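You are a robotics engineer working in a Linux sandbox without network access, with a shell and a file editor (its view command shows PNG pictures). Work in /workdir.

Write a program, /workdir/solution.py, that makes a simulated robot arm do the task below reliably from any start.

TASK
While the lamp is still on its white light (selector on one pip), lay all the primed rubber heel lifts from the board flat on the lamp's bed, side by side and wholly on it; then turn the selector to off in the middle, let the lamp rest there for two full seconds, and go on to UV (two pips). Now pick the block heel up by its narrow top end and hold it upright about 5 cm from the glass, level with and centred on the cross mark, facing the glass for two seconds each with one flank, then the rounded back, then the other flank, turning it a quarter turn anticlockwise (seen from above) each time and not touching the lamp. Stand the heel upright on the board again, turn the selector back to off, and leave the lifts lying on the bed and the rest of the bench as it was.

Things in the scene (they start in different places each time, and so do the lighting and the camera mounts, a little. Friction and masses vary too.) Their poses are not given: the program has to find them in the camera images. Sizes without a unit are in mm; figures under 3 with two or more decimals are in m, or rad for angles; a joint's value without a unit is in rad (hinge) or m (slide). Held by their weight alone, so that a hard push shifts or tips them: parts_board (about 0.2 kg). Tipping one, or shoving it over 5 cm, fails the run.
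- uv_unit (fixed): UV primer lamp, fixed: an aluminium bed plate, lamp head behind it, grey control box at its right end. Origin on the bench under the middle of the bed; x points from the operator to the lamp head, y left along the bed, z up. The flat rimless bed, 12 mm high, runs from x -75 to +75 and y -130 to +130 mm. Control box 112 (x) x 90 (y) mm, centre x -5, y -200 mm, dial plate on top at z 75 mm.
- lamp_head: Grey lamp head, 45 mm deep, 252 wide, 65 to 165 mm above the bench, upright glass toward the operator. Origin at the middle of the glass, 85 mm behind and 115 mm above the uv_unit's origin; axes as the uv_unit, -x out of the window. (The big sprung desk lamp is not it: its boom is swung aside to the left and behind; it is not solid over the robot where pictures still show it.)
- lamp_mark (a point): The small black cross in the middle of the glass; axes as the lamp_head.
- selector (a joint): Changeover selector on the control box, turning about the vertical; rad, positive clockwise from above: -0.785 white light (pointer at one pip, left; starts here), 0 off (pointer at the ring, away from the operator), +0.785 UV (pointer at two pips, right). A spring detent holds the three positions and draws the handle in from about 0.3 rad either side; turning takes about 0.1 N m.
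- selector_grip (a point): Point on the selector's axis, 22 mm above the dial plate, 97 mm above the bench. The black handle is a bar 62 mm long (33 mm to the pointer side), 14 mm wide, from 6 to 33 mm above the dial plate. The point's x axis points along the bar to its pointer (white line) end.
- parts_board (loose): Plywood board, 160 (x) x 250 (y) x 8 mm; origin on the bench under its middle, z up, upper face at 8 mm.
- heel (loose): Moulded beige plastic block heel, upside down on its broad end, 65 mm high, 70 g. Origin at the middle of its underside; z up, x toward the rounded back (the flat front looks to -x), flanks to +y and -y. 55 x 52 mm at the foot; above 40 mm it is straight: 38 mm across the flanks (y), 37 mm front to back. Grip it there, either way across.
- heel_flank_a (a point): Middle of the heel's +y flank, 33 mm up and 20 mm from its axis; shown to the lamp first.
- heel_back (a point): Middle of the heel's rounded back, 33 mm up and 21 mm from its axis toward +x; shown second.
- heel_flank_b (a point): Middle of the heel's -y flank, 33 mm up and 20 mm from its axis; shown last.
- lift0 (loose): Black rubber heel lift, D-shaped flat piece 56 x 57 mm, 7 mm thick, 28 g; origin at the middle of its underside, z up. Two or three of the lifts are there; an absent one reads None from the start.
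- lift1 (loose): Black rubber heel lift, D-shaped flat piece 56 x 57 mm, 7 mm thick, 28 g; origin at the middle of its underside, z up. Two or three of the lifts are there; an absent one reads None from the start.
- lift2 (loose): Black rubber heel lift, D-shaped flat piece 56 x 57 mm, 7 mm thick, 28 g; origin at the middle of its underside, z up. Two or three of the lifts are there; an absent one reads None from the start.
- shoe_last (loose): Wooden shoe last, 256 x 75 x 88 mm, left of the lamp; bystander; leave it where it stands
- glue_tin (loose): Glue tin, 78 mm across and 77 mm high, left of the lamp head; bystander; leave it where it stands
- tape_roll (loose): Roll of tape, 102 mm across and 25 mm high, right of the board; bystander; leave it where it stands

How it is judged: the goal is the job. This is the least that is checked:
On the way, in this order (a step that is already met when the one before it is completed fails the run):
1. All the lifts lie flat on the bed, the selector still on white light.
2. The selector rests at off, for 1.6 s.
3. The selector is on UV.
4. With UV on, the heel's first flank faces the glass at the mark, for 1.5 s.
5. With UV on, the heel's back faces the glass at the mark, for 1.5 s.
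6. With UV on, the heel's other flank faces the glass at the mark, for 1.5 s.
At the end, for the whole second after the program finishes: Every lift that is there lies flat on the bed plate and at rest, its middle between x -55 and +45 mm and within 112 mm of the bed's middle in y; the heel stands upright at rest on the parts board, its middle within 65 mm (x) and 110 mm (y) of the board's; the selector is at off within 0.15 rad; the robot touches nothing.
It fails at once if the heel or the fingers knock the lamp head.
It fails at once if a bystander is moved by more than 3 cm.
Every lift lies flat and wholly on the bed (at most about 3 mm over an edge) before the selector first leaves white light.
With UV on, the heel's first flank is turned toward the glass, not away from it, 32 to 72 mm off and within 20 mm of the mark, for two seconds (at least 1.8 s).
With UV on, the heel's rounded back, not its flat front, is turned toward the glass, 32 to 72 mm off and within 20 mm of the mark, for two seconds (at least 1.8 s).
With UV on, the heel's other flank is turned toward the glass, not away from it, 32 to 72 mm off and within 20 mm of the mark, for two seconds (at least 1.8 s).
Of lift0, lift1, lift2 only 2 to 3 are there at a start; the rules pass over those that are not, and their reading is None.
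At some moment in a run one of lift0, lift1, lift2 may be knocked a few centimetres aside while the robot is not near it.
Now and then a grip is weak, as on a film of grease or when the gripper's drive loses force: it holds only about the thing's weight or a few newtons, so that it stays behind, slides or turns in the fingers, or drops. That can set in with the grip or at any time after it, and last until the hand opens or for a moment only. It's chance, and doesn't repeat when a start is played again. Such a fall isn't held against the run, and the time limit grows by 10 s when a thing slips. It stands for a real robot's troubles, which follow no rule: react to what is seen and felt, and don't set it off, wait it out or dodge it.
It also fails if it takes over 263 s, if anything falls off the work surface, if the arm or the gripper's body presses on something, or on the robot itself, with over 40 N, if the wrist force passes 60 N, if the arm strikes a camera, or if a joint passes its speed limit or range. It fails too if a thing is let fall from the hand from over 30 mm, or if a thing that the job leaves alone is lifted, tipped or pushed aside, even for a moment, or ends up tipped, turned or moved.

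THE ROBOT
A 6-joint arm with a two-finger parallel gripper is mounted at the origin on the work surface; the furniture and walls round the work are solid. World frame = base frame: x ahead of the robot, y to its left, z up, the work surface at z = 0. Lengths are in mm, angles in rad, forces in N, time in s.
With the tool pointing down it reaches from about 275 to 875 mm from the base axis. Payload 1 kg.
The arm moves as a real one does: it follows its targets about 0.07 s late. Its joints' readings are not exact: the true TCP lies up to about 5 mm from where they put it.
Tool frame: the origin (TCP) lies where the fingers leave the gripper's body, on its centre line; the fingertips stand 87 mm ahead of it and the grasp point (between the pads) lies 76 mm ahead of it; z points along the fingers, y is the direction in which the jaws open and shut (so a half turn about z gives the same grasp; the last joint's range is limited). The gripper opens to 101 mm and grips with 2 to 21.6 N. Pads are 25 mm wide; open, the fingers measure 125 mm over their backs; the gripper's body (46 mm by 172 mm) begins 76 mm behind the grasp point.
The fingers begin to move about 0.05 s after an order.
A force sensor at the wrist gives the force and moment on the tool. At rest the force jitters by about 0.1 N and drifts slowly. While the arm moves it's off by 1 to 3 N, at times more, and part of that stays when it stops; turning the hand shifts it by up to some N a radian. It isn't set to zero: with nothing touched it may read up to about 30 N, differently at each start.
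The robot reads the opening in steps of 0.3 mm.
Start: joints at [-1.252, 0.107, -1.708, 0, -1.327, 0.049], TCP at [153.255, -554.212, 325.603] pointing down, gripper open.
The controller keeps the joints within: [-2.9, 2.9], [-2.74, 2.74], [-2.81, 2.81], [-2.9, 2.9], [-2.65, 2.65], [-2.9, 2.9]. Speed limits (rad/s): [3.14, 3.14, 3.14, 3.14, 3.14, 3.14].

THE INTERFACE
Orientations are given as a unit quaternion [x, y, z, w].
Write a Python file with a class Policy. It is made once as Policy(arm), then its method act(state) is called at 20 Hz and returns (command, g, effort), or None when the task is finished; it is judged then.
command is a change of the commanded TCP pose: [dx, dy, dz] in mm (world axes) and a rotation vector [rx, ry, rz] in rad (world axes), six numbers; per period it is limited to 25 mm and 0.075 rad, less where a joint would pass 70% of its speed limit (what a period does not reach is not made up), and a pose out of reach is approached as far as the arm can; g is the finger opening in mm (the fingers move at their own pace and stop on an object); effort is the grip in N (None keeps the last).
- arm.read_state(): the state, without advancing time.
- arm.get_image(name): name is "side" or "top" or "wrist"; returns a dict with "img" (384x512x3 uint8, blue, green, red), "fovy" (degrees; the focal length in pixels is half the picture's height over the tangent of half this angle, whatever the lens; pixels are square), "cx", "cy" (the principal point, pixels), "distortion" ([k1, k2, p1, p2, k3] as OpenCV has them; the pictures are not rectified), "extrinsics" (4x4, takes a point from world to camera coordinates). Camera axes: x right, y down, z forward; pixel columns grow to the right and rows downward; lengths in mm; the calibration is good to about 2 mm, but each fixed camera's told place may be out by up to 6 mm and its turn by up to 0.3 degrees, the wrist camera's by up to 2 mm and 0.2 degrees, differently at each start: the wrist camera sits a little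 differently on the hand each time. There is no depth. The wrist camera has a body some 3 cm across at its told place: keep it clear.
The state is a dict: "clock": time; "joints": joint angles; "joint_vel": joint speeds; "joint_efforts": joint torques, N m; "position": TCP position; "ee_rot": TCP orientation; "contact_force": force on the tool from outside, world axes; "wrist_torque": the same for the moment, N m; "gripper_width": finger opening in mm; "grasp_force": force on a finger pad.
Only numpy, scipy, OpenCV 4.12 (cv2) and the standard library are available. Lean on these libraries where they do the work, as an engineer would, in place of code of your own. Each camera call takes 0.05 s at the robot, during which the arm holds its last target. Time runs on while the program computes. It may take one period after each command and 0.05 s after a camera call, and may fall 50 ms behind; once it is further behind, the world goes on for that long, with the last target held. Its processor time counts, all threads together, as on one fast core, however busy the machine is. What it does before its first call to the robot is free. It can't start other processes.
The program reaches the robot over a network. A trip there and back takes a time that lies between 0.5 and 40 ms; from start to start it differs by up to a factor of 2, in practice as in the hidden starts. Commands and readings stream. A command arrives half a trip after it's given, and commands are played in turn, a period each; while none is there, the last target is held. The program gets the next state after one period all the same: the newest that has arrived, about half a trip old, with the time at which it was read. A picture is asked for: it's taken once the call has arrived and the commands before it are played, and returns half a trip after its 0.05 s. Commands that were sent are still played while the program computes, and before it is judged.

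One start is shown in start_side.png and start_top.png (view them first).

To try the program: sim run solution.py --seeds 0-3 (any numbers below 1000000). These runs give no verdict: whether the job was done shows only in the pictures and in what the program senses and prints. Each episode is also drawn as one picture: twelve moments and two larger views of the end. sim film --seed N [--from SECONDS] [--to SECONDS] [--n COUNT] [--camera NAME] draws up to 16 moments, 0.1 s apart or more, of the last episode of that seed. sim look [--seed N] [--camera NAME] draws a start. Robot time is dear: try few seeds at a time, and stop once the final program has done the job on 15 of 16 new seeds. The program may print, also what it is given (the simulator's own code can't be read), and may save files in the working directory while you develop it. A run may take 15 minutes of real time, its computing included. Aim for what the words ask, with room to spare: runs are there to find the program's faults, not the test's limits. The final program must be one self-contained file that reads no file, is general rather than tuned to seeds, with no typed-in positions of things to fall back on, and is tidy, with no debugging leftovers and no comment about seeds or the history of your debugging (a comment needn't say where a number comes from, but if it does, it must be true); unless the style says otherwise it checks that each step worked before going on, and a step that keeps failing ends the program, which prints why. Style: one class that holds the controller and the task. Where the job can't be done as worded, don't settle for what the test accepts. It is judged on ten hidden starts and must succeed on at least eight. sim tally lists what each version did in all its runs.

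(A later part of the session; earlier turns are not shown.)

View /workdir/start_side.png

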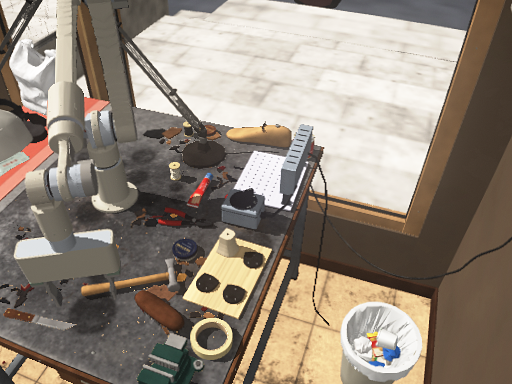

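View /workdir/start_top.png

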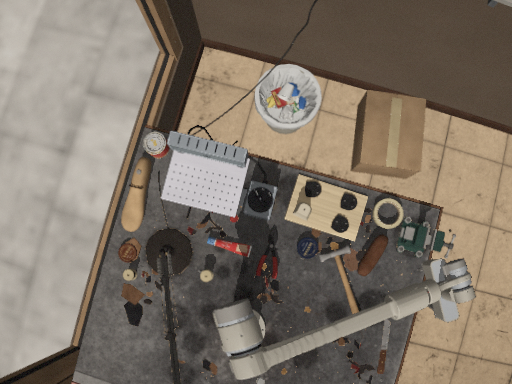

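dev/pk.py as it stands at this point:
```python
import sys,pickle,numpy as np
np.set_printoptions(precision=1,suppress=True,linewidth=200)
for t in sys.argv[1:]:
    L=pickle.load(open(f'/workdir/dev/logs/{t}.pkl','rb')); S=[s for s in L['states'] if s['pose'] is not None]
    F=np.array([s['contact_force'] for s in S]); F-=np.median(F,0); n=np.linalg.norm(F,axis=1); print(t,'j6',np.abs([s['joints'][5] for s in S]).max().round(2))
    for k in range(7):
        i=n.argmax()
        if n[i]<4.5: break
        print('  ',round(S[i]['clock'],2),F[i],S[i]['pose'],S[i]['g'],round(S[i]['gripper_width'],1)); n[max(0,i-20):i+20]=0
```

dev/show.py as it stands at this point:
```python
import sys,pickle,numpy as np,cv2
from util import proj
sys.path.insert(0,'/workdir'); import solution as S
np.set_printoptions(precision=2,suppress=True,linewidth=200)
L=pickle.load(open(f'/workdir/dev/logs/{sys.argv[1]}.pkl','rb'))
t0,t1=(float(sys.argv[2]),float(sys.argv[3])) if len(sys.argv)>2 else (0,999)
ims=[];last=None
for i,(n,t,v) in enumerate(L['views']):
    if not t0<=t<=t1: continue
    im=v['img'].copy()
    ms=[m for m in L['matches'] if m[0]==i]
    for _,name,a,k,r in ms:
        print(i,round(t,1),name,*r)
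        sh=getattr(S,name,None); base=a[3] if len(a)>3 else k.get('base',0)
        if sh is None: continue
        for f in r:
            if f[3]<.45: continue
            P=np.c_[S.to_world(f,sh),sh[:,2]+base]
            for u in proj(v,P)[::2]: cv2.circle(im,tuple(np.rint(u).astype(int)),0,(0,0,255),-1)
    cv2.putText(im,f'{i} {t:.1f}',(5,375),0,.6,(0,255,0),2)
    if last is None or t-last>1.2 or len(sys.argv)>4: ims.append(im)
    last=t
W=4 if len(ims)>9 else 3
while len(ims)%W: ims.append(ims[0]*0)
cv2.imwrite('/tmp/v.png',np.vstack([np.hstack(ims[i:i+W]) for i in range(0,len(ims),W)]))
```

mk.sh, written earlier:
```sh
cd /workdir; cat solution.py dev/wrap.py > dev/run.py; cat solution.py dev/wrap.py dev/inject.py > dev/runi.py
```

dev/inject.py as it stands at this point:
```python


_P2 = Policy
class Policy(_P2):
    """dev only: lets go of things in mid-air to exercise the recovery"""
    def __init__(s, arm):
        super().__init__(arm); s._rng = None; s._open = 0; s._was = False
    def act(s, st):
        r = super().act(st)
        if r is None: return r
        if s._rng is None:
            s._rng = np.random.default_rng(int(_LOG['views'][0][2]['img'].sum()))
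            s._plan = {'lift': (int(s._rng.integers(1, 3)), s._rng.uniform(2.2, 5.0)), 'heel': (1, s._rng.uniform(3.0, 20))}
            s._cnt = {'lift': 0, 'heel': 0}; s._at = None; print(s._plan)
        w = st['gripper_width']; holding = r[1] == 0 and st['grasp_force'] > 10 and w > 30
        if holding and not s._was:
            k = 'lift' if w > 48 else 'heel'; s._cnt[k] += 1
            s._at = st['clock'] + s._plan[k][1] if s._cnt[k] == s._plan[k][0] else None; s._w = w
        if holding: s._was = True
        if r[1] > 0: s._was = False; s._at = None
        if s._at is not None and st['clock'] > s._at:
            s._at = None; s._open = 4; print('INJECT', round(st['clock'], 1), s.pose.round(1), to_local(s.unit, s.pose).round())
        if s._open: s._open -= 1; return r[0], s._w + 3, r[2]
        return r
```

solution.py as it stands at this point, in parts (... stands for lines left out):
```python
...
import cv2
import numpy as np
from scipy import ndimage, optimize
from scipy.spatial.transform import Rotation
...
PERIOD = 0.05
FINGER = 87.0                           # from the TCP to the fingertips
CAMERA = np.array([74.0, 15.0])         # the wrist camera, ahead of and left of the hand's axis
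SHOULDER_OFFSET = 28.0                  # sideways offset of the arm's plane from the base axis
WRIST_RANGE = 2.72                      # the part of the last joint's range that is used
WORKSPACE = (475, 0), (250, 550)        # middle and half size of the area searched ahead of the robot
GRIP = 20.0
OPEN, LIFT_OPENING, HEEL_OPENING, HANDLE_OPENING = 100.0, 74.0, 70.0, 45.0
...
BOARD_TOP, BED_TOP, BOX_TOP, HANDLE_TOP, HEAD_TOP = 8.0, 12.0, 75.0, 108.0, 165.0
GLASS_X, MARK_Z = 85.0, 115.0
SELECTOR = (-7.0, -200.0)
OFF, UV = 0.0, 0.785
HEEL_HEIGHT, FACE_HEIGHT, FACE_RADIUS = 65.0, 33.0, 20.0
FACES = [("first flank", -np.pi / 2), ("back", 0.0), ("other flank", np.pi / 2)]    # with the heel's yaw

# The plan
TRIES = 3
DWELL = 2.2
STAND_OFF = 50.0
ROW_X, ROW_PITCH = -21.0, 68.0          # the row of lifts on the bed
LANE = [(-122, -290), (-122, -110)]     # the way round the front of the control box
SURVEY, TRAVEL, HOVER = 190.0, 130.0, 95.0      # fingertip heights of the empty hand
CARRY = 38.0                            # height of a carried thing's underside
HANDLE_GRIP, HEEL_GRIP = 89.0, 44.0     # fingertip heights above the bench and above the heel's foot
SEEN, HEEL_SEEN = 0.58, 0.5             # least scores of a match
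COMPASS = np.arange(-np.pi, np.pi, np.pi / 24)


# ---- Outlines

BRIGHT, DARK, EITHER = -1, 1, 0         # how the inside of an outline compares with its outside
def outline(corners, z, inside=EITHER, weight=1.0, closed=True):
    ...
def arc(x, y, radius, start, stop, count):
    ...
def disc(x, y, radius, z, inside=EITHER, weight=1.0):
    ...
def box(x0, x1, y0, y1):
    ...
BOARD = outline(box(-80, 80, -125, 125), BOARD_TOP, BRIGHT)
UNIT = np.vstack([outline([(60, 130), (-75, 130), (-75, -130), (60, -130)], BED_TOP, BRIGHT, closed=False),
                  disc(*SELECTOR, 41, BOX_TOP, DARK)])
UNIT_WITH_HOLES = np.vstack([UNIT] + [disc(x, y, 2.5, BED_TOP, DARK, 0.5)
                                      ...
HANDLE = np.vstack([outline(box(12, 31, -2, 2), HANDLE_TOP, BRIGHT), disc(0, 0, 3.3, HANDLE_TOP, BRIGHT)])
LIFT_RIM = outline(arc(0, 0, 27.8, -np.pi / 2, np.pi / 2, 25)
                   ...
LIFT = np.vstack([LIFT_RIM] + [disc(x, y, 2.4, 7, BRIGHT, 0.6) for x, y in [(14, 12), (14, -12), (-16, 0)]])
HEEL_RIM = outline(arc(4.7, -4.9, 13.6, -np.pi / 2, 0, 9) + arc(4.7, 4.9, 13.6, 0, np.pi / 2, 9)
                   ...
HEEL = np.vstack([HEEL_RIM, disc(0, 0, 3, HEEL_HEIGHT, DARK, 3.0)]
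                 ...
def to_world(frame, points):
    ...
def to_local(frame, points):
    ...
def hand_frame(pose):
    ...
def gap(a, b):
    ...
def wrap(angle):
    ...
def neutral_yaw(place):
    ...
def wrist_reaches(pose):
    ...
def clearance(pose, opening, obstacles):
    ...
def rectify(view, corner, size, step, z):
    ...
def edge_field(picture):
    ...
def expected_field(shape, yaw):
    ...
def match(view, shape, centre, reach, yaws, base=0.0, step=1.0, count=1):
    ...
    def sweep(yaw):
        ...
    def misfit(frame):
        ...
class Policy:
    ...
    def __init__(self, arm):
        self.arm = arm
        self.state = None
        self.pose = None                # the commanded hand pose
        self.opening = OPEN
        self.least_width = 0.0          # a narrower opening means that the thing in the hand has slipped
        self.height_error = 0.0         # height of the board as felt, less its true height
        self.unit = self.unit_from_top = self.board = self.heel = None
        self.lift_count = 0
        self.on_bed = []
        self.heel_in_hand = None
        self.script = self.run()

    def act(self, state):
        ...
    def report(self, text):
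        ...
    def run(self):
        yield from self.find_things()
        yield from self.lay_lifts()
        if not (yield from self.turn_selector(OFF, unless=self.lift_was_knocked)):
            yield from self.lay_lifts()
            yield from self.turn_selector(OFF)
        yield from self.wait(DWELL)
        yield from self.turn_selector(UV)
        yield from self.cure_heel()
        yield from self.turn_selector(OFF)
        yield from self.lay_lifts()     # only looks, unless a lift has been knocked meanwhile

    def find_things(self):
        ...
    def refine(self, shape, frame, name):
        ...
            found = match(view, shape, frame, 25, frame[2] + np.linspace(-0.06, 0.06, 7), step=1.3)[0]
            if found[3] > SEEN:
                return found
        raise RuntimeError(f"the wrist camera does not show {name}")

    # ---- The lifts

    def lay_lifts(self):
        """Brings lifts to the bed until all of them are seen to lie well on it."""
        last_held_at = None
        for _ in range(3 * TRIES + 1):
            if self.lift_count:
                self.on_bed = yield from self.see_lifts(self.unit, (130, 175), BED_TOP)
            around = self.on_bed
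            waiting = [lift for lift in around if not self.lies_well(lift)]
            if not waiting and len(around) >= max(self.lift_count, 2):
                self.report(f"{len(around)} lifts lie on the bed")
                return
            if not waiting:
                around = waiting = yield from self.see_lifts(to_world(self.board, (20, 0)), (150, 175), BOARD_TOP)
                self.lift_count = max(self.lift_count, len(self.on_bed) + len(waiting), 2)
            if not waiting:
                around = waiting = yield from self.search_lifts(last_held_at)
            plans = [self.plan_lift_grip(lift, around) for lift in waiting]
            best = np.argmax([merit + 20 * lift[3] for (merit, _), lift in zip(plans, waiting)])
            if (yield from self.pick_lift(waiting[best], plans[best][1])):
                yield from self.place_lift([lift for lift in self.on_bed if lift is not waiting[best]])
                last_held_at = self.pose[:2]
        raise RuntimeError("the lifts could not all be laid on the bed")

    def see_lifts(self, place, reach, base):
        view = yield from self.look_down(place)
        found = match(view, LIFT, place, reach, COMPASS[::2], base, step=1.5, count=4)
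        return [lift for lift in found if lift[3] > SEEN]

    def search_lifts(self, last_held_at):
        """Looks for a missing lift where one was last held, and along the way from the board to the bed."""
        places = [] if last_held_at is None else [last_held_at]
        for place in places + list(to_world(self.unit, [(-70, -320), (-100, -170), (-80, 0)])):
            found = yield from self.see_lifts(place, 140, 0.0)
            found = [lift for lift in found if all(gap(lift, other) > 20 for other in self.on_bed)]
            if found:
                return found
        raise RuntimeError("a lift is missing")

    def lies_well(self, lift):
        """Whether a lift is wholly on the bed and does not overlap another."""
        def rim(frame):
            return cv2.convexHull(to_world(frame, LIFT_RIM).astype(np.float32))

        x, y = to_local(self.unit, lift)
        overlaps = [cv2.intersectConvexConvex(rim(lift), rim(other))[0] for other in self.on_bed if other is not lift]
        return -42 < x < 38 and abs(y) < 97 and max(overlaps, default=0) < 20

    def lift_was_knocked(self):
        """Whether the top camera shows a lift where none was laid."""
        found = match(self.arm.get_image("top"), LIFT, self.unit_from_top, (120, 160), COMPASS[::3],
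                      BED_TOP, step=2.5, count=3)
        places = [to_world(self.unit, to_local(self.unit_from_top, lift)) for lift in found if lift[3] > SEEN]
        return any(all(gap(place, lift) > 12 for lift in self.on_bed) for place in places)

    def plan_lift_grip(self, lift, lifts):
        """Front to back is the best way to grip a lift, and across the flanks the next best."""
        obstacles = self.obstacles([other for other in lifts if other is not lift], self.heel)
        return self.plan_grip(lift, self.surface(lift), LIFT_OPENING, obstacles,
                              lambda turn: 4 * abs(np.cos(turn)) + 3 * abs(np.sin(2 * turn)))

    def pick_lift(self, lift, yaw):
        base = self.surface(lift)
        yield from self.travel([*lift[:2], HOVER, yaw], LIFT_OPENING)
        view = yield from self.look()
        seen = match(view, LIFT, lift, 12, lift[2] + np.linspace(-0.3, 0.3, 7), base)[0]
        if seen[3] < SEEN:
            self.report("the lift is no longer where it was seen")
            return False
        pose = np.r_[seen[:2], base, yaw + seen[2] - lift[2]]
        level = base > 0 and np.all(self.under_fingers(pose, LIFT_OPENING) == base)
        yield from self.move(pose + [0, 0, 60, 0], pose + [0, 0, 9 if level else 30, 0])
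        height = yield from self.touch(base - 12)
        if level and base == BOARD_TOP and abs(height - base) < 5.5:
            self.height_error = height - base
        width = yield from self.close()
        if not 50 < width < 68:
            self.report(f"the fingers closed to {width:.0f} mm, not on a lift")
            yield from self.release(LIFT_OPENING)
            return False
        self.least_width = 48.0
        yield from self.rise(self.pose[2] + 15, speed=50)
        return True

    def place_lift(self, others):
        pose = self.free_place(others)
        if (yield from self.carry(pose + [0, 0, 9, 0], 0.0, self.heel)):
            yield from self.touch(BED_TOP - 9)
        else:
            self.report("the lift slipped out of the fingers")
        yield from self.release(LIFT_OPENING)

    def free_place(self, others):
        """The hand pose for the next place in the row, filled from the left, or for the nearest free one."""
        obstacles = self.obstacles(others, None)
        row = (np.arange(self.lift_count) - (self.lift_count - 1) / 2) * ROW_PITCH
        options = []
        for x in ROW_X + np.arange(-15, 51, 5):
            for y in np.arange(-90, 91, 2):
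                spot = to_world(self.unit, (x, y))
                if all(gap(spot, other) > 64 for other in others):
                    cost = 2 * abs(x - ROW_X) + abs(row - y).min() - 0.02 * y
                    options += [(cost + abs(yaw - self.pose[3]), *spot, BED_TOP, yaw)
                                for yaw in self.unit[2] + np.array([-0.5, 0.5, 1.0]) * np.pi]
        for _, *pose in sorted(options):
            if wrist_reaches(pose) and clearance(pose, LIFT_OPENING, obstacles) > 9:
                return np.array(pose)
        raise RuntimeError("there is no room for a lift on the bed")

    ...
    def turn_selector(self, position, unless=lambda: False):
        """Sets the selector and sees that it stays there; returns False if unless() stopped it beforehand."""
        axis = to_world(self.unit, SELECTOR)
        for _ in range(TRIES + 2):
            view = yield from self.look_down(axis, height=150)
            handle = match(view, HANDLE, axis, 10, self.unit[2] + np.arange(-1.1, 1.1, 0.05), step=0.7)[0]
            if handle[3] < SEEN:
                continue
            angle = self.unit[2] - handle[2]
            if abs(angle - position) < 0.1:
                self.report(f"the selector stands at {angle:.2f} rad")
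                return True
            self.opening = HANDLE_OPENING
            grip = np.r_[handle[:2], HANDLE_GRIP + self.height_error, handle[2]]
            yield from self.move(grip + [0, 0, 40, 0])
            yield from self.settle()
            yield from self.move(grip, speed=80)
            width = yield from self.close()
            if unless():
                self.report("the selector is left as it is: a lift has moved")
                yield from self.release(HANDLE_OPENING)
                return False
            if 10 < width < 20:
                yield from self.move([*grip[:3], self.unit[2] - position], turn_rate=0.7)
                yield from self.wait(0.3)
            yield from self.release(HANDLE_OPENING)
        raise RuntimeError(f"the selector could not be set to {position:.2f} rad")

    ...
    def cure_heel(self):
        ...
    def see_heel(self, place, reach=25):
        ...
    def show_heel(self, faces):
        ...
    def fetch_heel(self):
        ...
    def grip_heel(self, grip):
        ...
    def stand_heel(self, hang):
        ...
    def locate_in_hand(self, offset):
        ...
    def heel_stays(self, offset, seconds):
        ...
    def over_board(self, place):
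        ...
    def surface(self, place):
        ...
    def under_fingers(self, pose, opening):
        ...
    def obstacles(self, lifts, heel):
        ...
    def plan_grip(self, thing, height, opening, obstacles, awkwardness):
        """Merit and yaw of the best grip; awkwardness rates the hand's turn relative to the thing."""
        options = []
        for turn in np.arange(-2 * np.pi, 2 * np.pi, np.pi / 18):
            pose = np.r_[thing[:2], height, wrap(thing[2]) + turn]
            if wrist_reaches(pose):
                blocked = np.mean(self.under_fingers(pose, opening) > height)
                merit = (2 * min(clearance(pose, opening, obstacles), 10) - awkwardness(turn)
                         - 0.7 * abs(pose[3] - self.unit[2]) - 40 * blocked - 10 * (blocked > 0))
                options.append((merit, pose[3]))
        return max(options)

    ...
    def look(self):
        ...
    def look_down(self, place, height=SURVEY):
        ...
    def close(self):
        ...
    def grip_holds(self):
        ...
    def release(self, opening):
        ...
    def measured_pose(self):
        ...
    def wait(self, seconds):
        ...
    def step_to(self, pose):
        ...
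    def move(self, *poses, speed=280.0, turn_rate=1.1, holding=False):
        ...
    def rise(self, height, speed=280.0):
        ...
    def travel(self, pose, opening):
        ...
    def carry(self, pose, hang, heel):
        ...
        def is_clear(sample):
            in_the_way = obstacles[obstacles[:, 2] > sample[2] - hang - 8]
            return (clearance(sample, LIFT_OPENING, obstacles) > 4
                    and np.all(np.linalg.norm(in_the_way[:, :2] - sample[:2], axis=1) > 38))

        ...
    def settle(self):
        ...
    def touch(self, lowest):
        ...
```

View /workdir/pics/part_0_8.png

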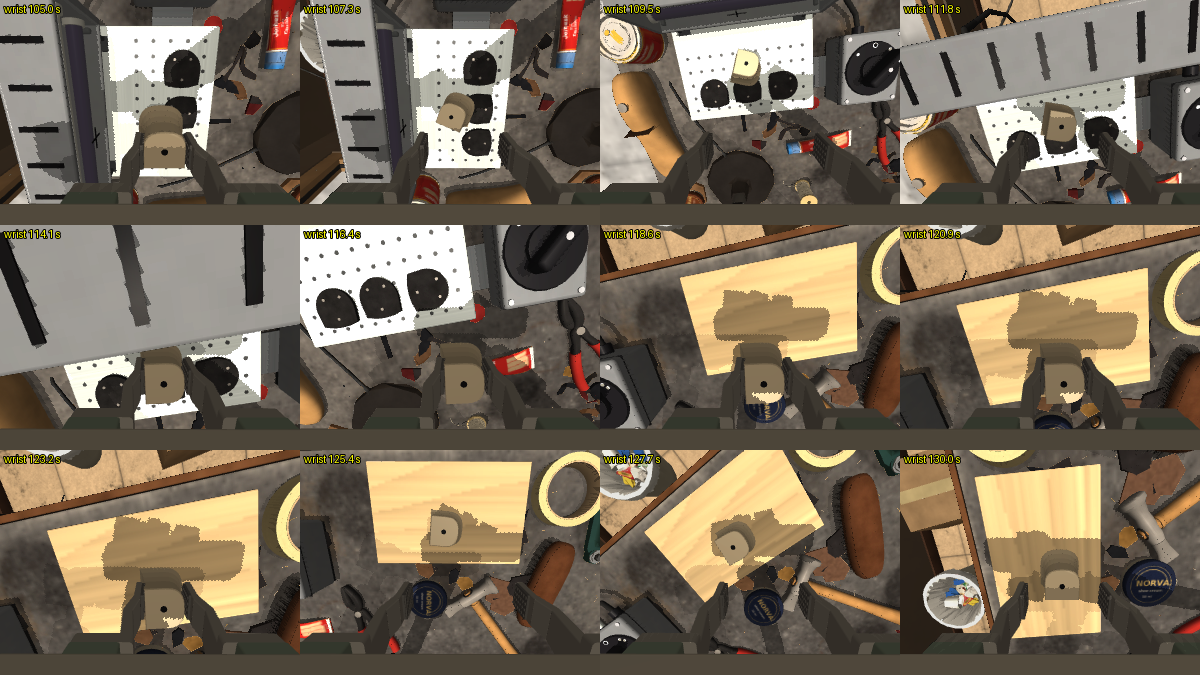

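```bash
cd /workdir; python3 - <<'E'
s=open('solution.py').read()
def rep(a,b):
    global s
    assert s.count(a)==1,(s.count(a),a); s=s.replace(a,b)
rep('''ROW_X, ROW_PITCH = -21.0, 68.0          # the row of lifts on the bed
LANE = [(-122, -290), (-122, -110)]     # the way round the front of the control box
''','''# The row of lifts. Its middle place is always used: a heel that drops lands on that lift, not across two.
ROW_X, ROW_Y = -19.0, np.array([-68.0, 0.0, 68.0])
LANE = [(-111, -290), (-111, -110)]     # the way round the front of the control box
''')
rep('SEEN, HEEL_SEEN = 0.58, 0.5 ','SEEN, HEEL_SEEN = 0.56, 0.5 ')
rep('''        self.on_bed = []
''','''        self.on_bed = []                # the lifts last seen on or at the bed
        self.missed_grips = []
''')
a=s.index('    def lay_lifts'); b=s.index('    def lies_well')
s=s[:a]+'''    def lay_lifts(self):
        """Brings lifts to the bed until all of them are seen to lie well on it."""
        dropped_at = None
        for _ in range(4 * TRIES):
            around = []
            if dropped_at is not None and self.surface(dropped_at) == 0:
                around = yield from self.see_stray(dropped_at, 70)
            waiting = around
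            if not waiting and self.lift_count:
                around = self.on_bed = yield from self.see_lifts(self.unit, (130, 175), BED_TOP)
                waiting = [lift for lift in around if not self.lies_well(lift)]
                if not waiting and len(around) >= self.lift_count:
                    self.report(f"{len(around)} lifts lie on the bed")
                    return
            if not waiting:
                around = waiting = yield from self.see_lifts(to_world(self.board, (20, 0)), (150, 175), BOARD_TOP)
                self.lift_count = max(self.lift_count, len(self.on_bed) + len(waiting), 2)
            if not waiting:
                around = waiting = yield from self.search_stray()
            plans = [self.plan_lift_grip(lift, around) for lift in waiting]
            best = np.argmax([merit + 20 * lift[3] for (merit, _), lift in zip(plans, waiting)])
            lift = dropped_at = waiting[best]
            if (yield from self.pick_lift(lift, plans[best][1])):
                self.on_bed = [other for other in self.on_bed if other is not lift]
                dropped_at = yield from self.place_lift()
        raise RuntimeError("the lifts could not all be laid on the bed")

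    def see_lifts(self, place, reach, base):
        view = yield from self.look_down(place)
        found = match(view, LIFT, place, reach, COMPASS[::2], base, step=1.5, count=4)
        return [lift for lift in found if lift[3] > SEEN]

    def see_stray(self, place, reach):
        """A list of the lift, if there is one, that lies on the bench near a place, perhaps leaning on a tool."""
        view = yield from self.look_down(place)
        found = [lift for base in STRAY_BASES for lift in match(view, LIFT, place, reach, COMPASS[::2], base, 1.8, 3)
                 if lift[3] > SEEN and self.surface(lift) == 0]
        return sorted(found, key=lambda lift: lift[3])[-1:]

    def search_stray(self):
        """Looks for a missing lift along the way from the board to the bed."""
        for place in to_world(self.unit, [(-90, -450), (-80, -320), (-110, -200), (-110, -80), (-100, 60)]):
            found = yield from self.see_stray(place, 100)
            if found:
                return found
        raise RuntimeError("a lift is missing")

'''+s[b:]
rep('''SEEN, HEEL_SEEN =''','''STRAY_BASES = (0.0, 8.0, 16.0)          # heights at which a lift on the cluttered bench is looked for
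SEEN, HEEL_SEEN =''')
a=s.index('    def lift_was_knocked'); b=s.index('    def plan_lift_grip')
s=s[:a]+'''    def notice_knock(self):
        """Whether the top camera shows a lift on the bed where none was laid; if so, notes the new places."""
        found = match(self.arm.get_image("top"), LIFT, self.unit_from_top, (120, 160), COMPASS[::3],
                      BED_TOP, step=2.5, count=3)
        lifts = [np.r_[to_world(self.unit, to_local(self.unit_from_top, lift)), lift[2:]]
                 for lift in found if lift[3] > SEEN]
        knocked = any(all(gap(lift, known) > 12 for known in self.on_bed) for lift in lifts)
        if knocked:
            self.report("a lift on the bed has moved")
            self.on_bed = lifts
        return knocked

'''+s[b:]
rep('unless=self.lift_was_knocked','unless=self.notice_knock')
rep('''                self.report("the selector is left as it is: a lift has moved")
''','')
rep('''        seen = match(view, LIFT, lift, 12, lift[2] + np.linspace(-0.3, 0.3, 7), base)[0]
''','''        seen = max((match(view, LIFT, lift, 12, lift[2] + np.linspace(-0.3, 0.3, 7), z, step=1.3)[0]
                    for z in ([base] if base else STRAY_BASES)), key=lambda found: found[3])
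''')
rep('''            self.report("the lift is no longer where it was seen")
''','''            self.report("the lift is not where it was seen")
            self.missed_grips.append(self.pose)
''')
rep('''9 if level else 30, 0])''','''9 if level else 34, 0])''')
rep('''not on a lift")
''','''not on a lift")
            self.missed_grips.append(pose)
''')
a=s.index('    def place_lift'); b=s.index('        options = []\n        for x in ROW_X')
s=s[:a]+'''    def place_lift(self):
        """Lays the lift in the hand on the bed; returns where it dropped, if it did."""
        if self.on_bed and to_local(self.unit, self.pose)[1] < LANE[0][1]:
            self.notice_knock()
        pose = self.free_place()
        if not (yield from self.carry(pose + [0, 0, 9, 0], 0.0, self.heel)):
            self.report("the lift slipped out of the fingers")
            place = self.measured_pose()[:2]
            yield from self.rise(HOVER)
            return place
        yield from self.touch(BED_TOP - 9)
        yield from self.release(LIFT_OPENING)
        return None

    def free_place(self):
        """The hand pose for the next place in the row, filled from the left, or for the nearest free one."""
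        obstacles = self.obstacles(self.on_bed, None)
        row = ROW_Y[:self.lift_count]
'''+s[b:]
rep('for other in others):','for other in self.on_bed):')
rep('''                merit = (2 * min(clearance(pose, opening, obstacles), 10) - awkwardness(turn)
                         - 0.7 * abs(pose[3] - self.unit[2]) - 40 * blocked - 10 * (blocked > 0))
''','''                tried = sum(max(np.cos(2 * (pose[3] - missed[3])), 0)
                            for missed in self.missed_grips if gap(missed, pose) < 15)
                merit = (2 * min(clearance(pose, opening, obstacles), 10) - awkwardness(turn)
                         - 0.7 * abs(pose[3] - self.unit[2]) - 40 * blocked - 10 * (blocked > 0) - 15 * tried)
''')
rep('''            return (clearance(sample, LIFT_OPENING, obstacles) > 4''','''            return (clearance(sample, self.state["gripper_width"], obstacles) > 6''')
open('solution.py','w').write(s)
E
sh dev/mk.sh; time sim run dev/runi.py --seeds 6,7,9,10
```

```text
seed 6: ran (174.46 s, 5.57 s of it while the program computed)
  peaks (forces smoothed over 0.04 s; joint_speed as a share of its limit): {'wrist_N': 30.88, 'joint_speed': 0.53}
  printed:
    tag 314338
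    {'lift': (1, 2.617059654709476), 'heel': (1, 4.667363250551)}
    INJECT 20.6 [ 3.031e+02 -5.230e+01  3.800e+01  3.000e-01] [-111. -224.]
     21.0 s  the lift slipped out of the fingers
     29.2 s  the fingers closed to 0 mm, not on a lift
     82.2 s  3 lifts lie on the bed
     91.3 s  the selector stands at 0.00 rad
    100.9 s  the selector stands at 0.79 rad
    INJECT 110.5 [340.2  57.7  84.2  -1.5] [-105. -108.]
    110.9 s  the heel slipped
    143.0 s  the heel's first flank has faced the glass
    147.7 s  the heel's back has faced the glass
    152.4 s  the heel's other flank has faced the glass
    162.6 s  the heel stands on the board
    171.3 s  the selector stands at 0.00 rad
    172.8 s  3 lifts lie on the bed
    172.8 s  finished
seed 7: ran (184.04 s, 5.62 s of it while the program computed)
  peaks (forces smoothed over 0.04 s; joint_speed as a share of its limit): {'wrist_N': 6.53, 'joint_speed': 0.42}
  printed:
    tag 420807
    {'lift': (2, 3.836253210277463), 'heel': (1, 8.136180384434454)}
    INJECT 36.2 [370.   92.4  38.   -1.5] [-88. -82.]
     36.6 s  the lift slipped out of the fingers
     69.5 s  the fingers closed to 0 mm, not on a lift
     87.7 s  3 lifts lie on the bed
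     96.4 s  the selector stands at -0.01 rad
    106.0 s  the selector stands at 0.79 rad
    INJECT 119.2 [488.8 148.4 125.7  -1.8] [15.  0.]
    119.6 s  the heel slipped
    152.6 s  the heel's first flank has faced the glass
    157.3 s  the heel's back has faced the glass
    162.0 s  the heel's other flank has faced the glass
    172.1 s  the heel stands on the board
    180.8 s  the selector stands at -0.00 rad
    182.2 s  3 lifts lie on the bed
    182.2 s  finished
seed 9: ran (100.21 s, 5.44 s of it while the program computed)
  peaks (forces smoothed over 0.04 s; joint_speed as a share of its limit): {'wrist_N': 9.11, 'joint_speed': 0.39}
  printed:
    tag 297207
    {'lift': (1, 4.528396269544366), 'heel': (1, 12.465144682100398)}
     16.3 s  the lift slipped out of the fingers
     54.9 s  2 lifts lie on the bed
     63.6 s  the selector stands at 0.01 rad
     73.1 s  the selector stands at 0.78 rad
     86.0 s  the heel's first flank has faced the glass
    INJECT 90.0 [ 4.991e+02  1.275e+02  1.258e+02 -3.000e-01] [15.  0.]
     90.6 s  the heel slipped
     98.5 s  giving up: the heel is not to be seen standing upright
seed 10: ran (117.15 s, 5.99 s of it while the program computed)
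  peaks (forces smoothed over 0.04 s; joint_speed as a share of its limit): {'wrist_N': 6.56, 'joint_speed': 0.39}
  printed:
    tag 823719
    {'lift': (1, 2.2629511299127008), 'heel': (1, 12.989456075608768)}
    INJECT 17.3 [ 322.5 -109.    38.    -0.7] [-111. -262.]
     17.7 s  the lift slipped out of the fingers
     70.4 s  3 lifts lie on the bed
     79.5 s  the selector stands at 0.00 rad
     89.1 s  the selector stands at 0.79 rad
    101.6 s  the heel's first flank has faced the glass
    106.3 s  the heel's back has faced the glass
    INJECT 106.4 [ 4.919e+02  1.277e+02  1.258e+02 -2.000e-01] [15.  0.]
    106.8 s  the heel slipped
    115.3 s  giving up: the heel is not to be seen standing upright
seed 6 drawn, picture: /workdir/pics/film_17_6.png
seed 7 drawn, picture: /workdir/pics/film_17_7.png
seed 9 drawn, picture: /workdir/pics/film_17_9.png
seed 10 drawn, picture: /workdir/pics/film_17_10.png
4 run

real	5m0.266s
user	0m0.046s
sys	0m0.008s
```

```bash
cd /workdir/dev; python3 pk.py 314338; python3 show.py 823719 105 116 1 >/dev/null; cp /tmp/v.png /tmp/v2.png; python3 show.py 314338 20 40 | cut -c1-170; cd ..; sim film --seed 9 --from 89.9 --to 91.4 --n 16 --camera wrist
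```

View /tmp/v2.png

View /tmp/v.png

```text
314338 j6 2.31
   28.71 [-8.3 25.4 13.5] [305.2 -47.   15.2   0.4] 0.0 9.1
   29.81 [ 0.1 -5.2 10.7] [305.2 -47.   15.2   0.4] 74.0 72.3
   38.17 [-1.3  1.1  8.1] [305.6 -37.1   0.7  -1. ] 74.0 73.9
   54.08 [-1.5  2.5  7.2] [ 352.1 -318.     8.6   -0. ] 74.0 73.9
   17.3 [-1.6  1.9  6.4] [ 368.7 -218.2    8.7   -0.3] 74.0 73.9
   71.43 [-1.2  1.8  5.8] [ 447.6 -241.     8.6   -0.3] 74.0 73.9
   78.6 [-1.5 -0.   6. ] [433.3  73.6  13.8  -1.8] 0.0 55.1
7 23.1 LIFT [304.72 -48.14  -1.17   0.7 ] [332.49 -73.19   2.9    0.34] [270.5   43.87  -2.95   0.3 ]
7 23.1 LIFT [304.93 -47.22  -1.18   0.72] [332.06 -71.72   2.9    0.32] [298.17  -3.1   -0.07   0.31]
7 23.1 LIFT [305.13 -46.58  -1.19   0.67] [339.03  57.27  -1.02   0.33] [330.43 -70.32   2.88   0.29]
8 24.6 LIFT [303.27 -47.78  -1.17   0.59]
8 24.6 LIFT [305.2  -47.04  -1.15   0.69]
8 24.6 LIFT [307.12 -46.24  -1.16   0.6 ]
9 31.9 LIFT [302.79 -35.64  -1.07   0.81] [ 324.31 -101.88    2.88    0.27] [336.37 -55.14   2.83   0.28]
9 31.9 LIFT [302.78 -35.79  -1.07   0.85] [235.87   8.77  -1.32   0.32] [324.83 -98.99  -1.58   0.28]
9 31.9 LIFT [302.77 -36.01  -1.07   0.79] [237.55   7.11  -1.32   0.32] [ 321.92 -100.25   -1.67    0.31]
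10 33.6 LIFT [303.64 -35.18  -1.1    0.51]
10 33.6 LIFT [304.21 -35.62  -1.05   0.65]
10 33.6 LIFT [305.64 -37.14  -1.04   0.72]
picture: /workdir/pics/part_1_9.png
```

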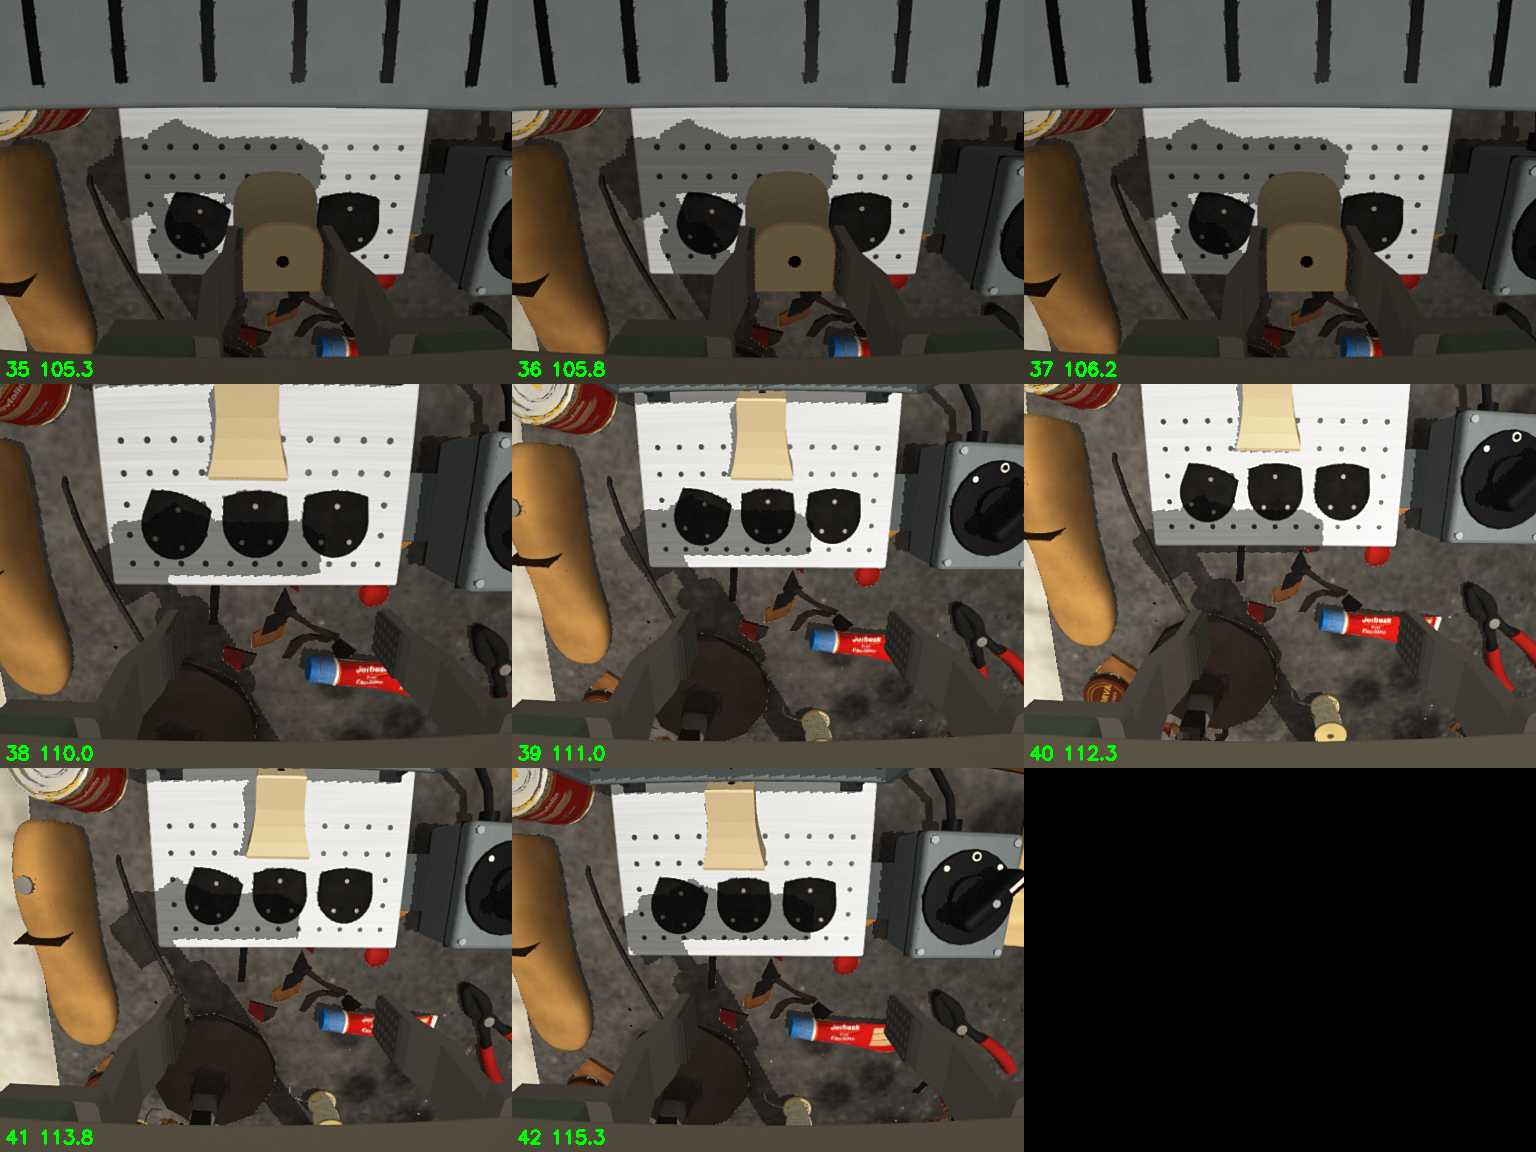

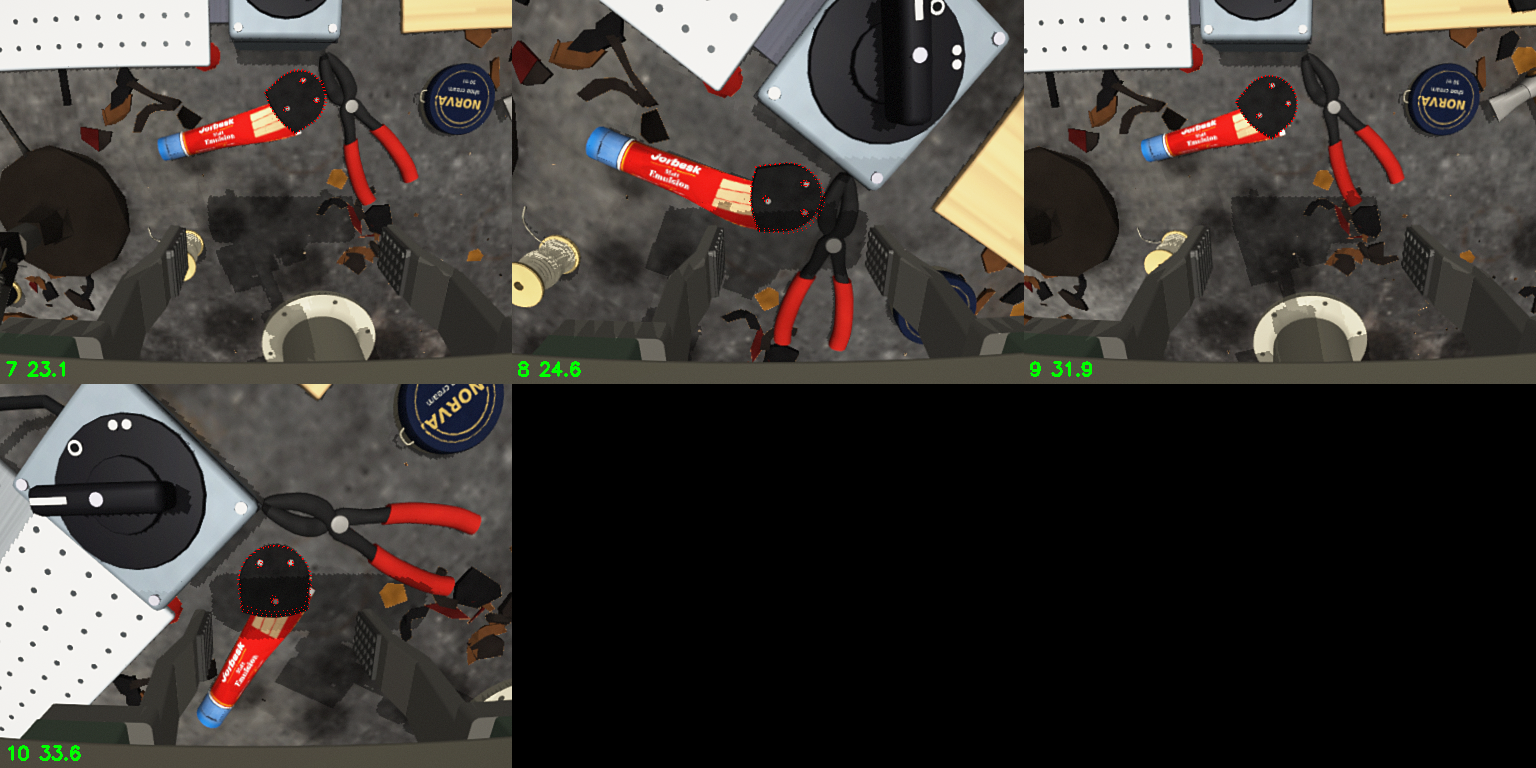

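```bash
cd /workdir; python3 dev/show.py 420807 60 80 2>/dev/null| cut -c1-150; python3 - <<'E'
s=open('solution.py').read()
def rep(a,b):
    global s
    assert s.count(a)==1,(s.count(a),a); s=s.replace(a,b)
rep('''# The row of lifts. Its middle place is always used: a heel that drops lands on that lift, not across two.
ROW_X, ROW_Y = -19.0, np.array([-68.0, 0.0, 68.0])
''','''# The row of lifts, in the order of filling. The middle one lies a little further back, under the place
# where the heel is shown: a heel that drops then lands on its face and is not toppled by its edge.
ROW = np.array([(4.0, 0.0), (-16.0, 68.0), (-16.0, -68.0)])
''')
a=s.index('        """The hand pose for the next place'); b=s.index('        for _, *pose in sorted(options)')
s=s[:a]+'''        """The hand pose for the next place in the row, or for the nearest free one."""
        obstacles = self.obstacles(self.on_bed, None)
        options = []
        for x in np.arange(-32, 33, 4):
            for y in np.arange(-88, 89, 4):
                spot = to_world(self.unit, (x, y))
                if all(gap(spot, other) > 64 for other in self.on_bed):
                    cost = min(np.linalg.norm(ROW - (x, y), axis=1) + 5 * np.arange(len(ROW)))
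                    options += [(cost + 0.5 * abs(yaw - self.pose[3]), *spot, BED_TOP, yaw)
                                for yaw in self.unit[2] + np.array([-0.5, 0.5, 0.9, 1.0]) * np.pi]
'''+s[b:]
open('solution.py','w').write(s)
s=open('dev/inject.py').read()
s=s.replace("s._rng.uniform(2.2, 5.0)), 'heel': (1, s._rng.uniform(3.0, 20))","99), 'heel': (1, s._rng.uniform(10, 15.5))")
open('dev/inject.py','w').write(s)
E
sh dev/mk.sh; time sim run dev/runi.py --seeds 11-14
```

```text
17 60.7 LIFT [ 280.27 -222.35   -1.35    0.43] [ 207.2  -290.46    1.89    0.43] [ 281.58 -302.82    0.26    0.4 ]
17 60.7 LIFT [ 280.25 -220.44   -0.85    0.41] [ 207.37 -289.16    1.96    0.44] [ 348.44 -339.57   -0.82    0.42]
17 60.7 LIFT [ 208.92 -288.86    1.95    0.45] [ 237.22 -227.42    0.23    0.4 ] [ 347.72 -337.68   -0.78    0.41]
18 62.1 LIFT [ 268.86 -107.41   -1.5     0.46] [ 251.87 -175.6    -0.22    0.4 ] [ 257.22 -135.76    2.84    0.35]
18 62.1 LIFT [ 271.69 -102.63   -0.11    0.39] [ 280.34 -215.25   -0.31    0.39] [ 254.23 -174.65   -0.24    0.35]
18 62.1 LIFT [ 271.33 -105.27   -1.92    0.4 ] [ 281.73 -213.93   -0.28    0.4 ] [300.41 -62.91   0.08   0.36]
19 63.5 LIFT [323.69  72.03   2.96   0.76] [245.47 -49.62   2.82   0.45] [281.06  79.96  -1.83   0.38]
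19 63.5 LIFT [323.62  69.84   2.97   0.78] [246.82 -47.58   1.28   0.43] [281.36  78.6    2.01   0.36]
19 63.5 LIFT [323.49  67.83   2.97   0.71] [248.26 -46.33   1.31   0.43] [259.85  64.71  -1.58   0.37]
20 66.0 LIFT [327.34  71.89   2.95   0.78]
20 66.0 LIFT [327.23  69.29   2.96   0.78]
20 66.0 LIFT [327.16  67.27   3.     0.54]
21 73.0 LIFT [325.95  73.13   2.98   0.8 ] [276.57  25.08  -3.05   0.37] [259.65  53.65  -0.16   0.36]
21 73.0 LIFT [325.78  73.07   2.99   0.78] [277.5   26.92  -3.05   0.35] [261.41  53.94  -0.15   0.36]
21 73.0 LIFT [325.61  73.04   3.     0.68] [363.3  141.69   2.88   0.41] [260.06  38.03  -0.21   0.36]
22 74.3 LIFT [326.9   73.36   2.96   0.67]
22 74.3 LIFT [329.14  73.52   2.98   0.59]
22 74.3 LIFT [334.63  73.3    3.21   0.47]
seed 11: ran (116.97 s, 3.78 s of it while the program computed)
  peaks (forces smoothed over 0.04 s; joint_speed as a share of its limit): {'wrist_N': 4.85, 'joint_speed': 0.4}
  printed:
    tag 724682
    {'lift': (1, 99), 'heel': (1, 13.395770704267024)}
     46.2 s  2 lifts lie on the bed
     54.9 s  the selector stands at -0.00 rad
     64.0 s  the selector stands at 0.79 rad
     69.8 s  the heel slipped
     86.0 s  the heel's first flank has faced the glass
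     90.6 s  the heel's back has faced the glass
     95.2 s  the heel's other flank has faced the glass
    105.2 s  the heel stands on the board
    113.9 s  the selector stands at -0.00 rad
    115.4 s  2 lifts lie on the bed
    115.4 s  finished
seed 12: ran (66.86 s, 4.52 s of it while the program computed)
  peaks (forces smoothed over 0.04 s; joint_speed as a share of its limit): {'wrist_N': 5.73, 'joint_speed': 0.36}
  printed:
    tag 794014
    {'lift': (2, 99), 'heel': (1, 14.72007630838959)}
     16.5 s  the lift slipped out of the fingers
     65.0 s  giving up: a lift is missing
seed 13: ran (103.05 s, 5.33 s of it while the program computed)
  peaks (forces smoothed over 0.04 s; joint_speed as a share of its limit): {'wrist_N': 8.18, 'joint_speed': 0.39}
  printed:
    tag 625163
    {'lift': (1, 99), 'heel': (1, 12.979654506242223)}
     16.0 s  the lift slipped out of the fingers
     46.9 s  a lift on the bed has moved
     56.5 s  2 lifts lie on the bed
     65.7 s  the selector stands at -0.00 rad
     75.3 s  the selector stands at 0.78 rad
     87.5 s  the heel's first flank has faced the glass
     92.1 s  the heel's back has faced the glass
    INJECT 92.6 [4.957e+02 1.248e+02 1.258e+02 1.000e-01] [15.  0.]
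     93.0 s  the heel slipped
    101.2 s  giving up: the heel is not to be seen standing upright
seed 14: ran (108.5 s, 5.79 s of it while the program computed)
  peaks (forces smoothed over 0.04 s; joint_speed as a share of its limit): {'wrist_N': 5.04, 'joint_speed': 0.39}
  printed:
    tag 965624
    {'lift': (1, 99), 'heel': (1, 11.050611272963579)}
     64.1 s  3 lifts lie on the bed
     72.9 s  the selector stands at 0.00 rad
     82.5 s  the selector stands at 0.79 rad
     94.9 s  the heel's first flank has faced the glass
    INJECT 97.8 [ 4.950e+02  1.463e+02  1.257e+02 -2.000e-01] [15. -0.]
     98.2 s  the heel slipped
    106.5 s  giving up: the heel is not to be seen standing upright
seed 11 drawn, picture: /workdir/pics/film_21_11.png
seed 12 drawn, picture: /workdir/pics/film_21_12.png
seed 13 drawn, picture: /workdir/pics/film_21_13.png
seed 14 drawn, picture: /workdir/pics/film_21_14.png
4 run

real	3m16.818s
user	0m0.052s
sys	0m0.008s
```

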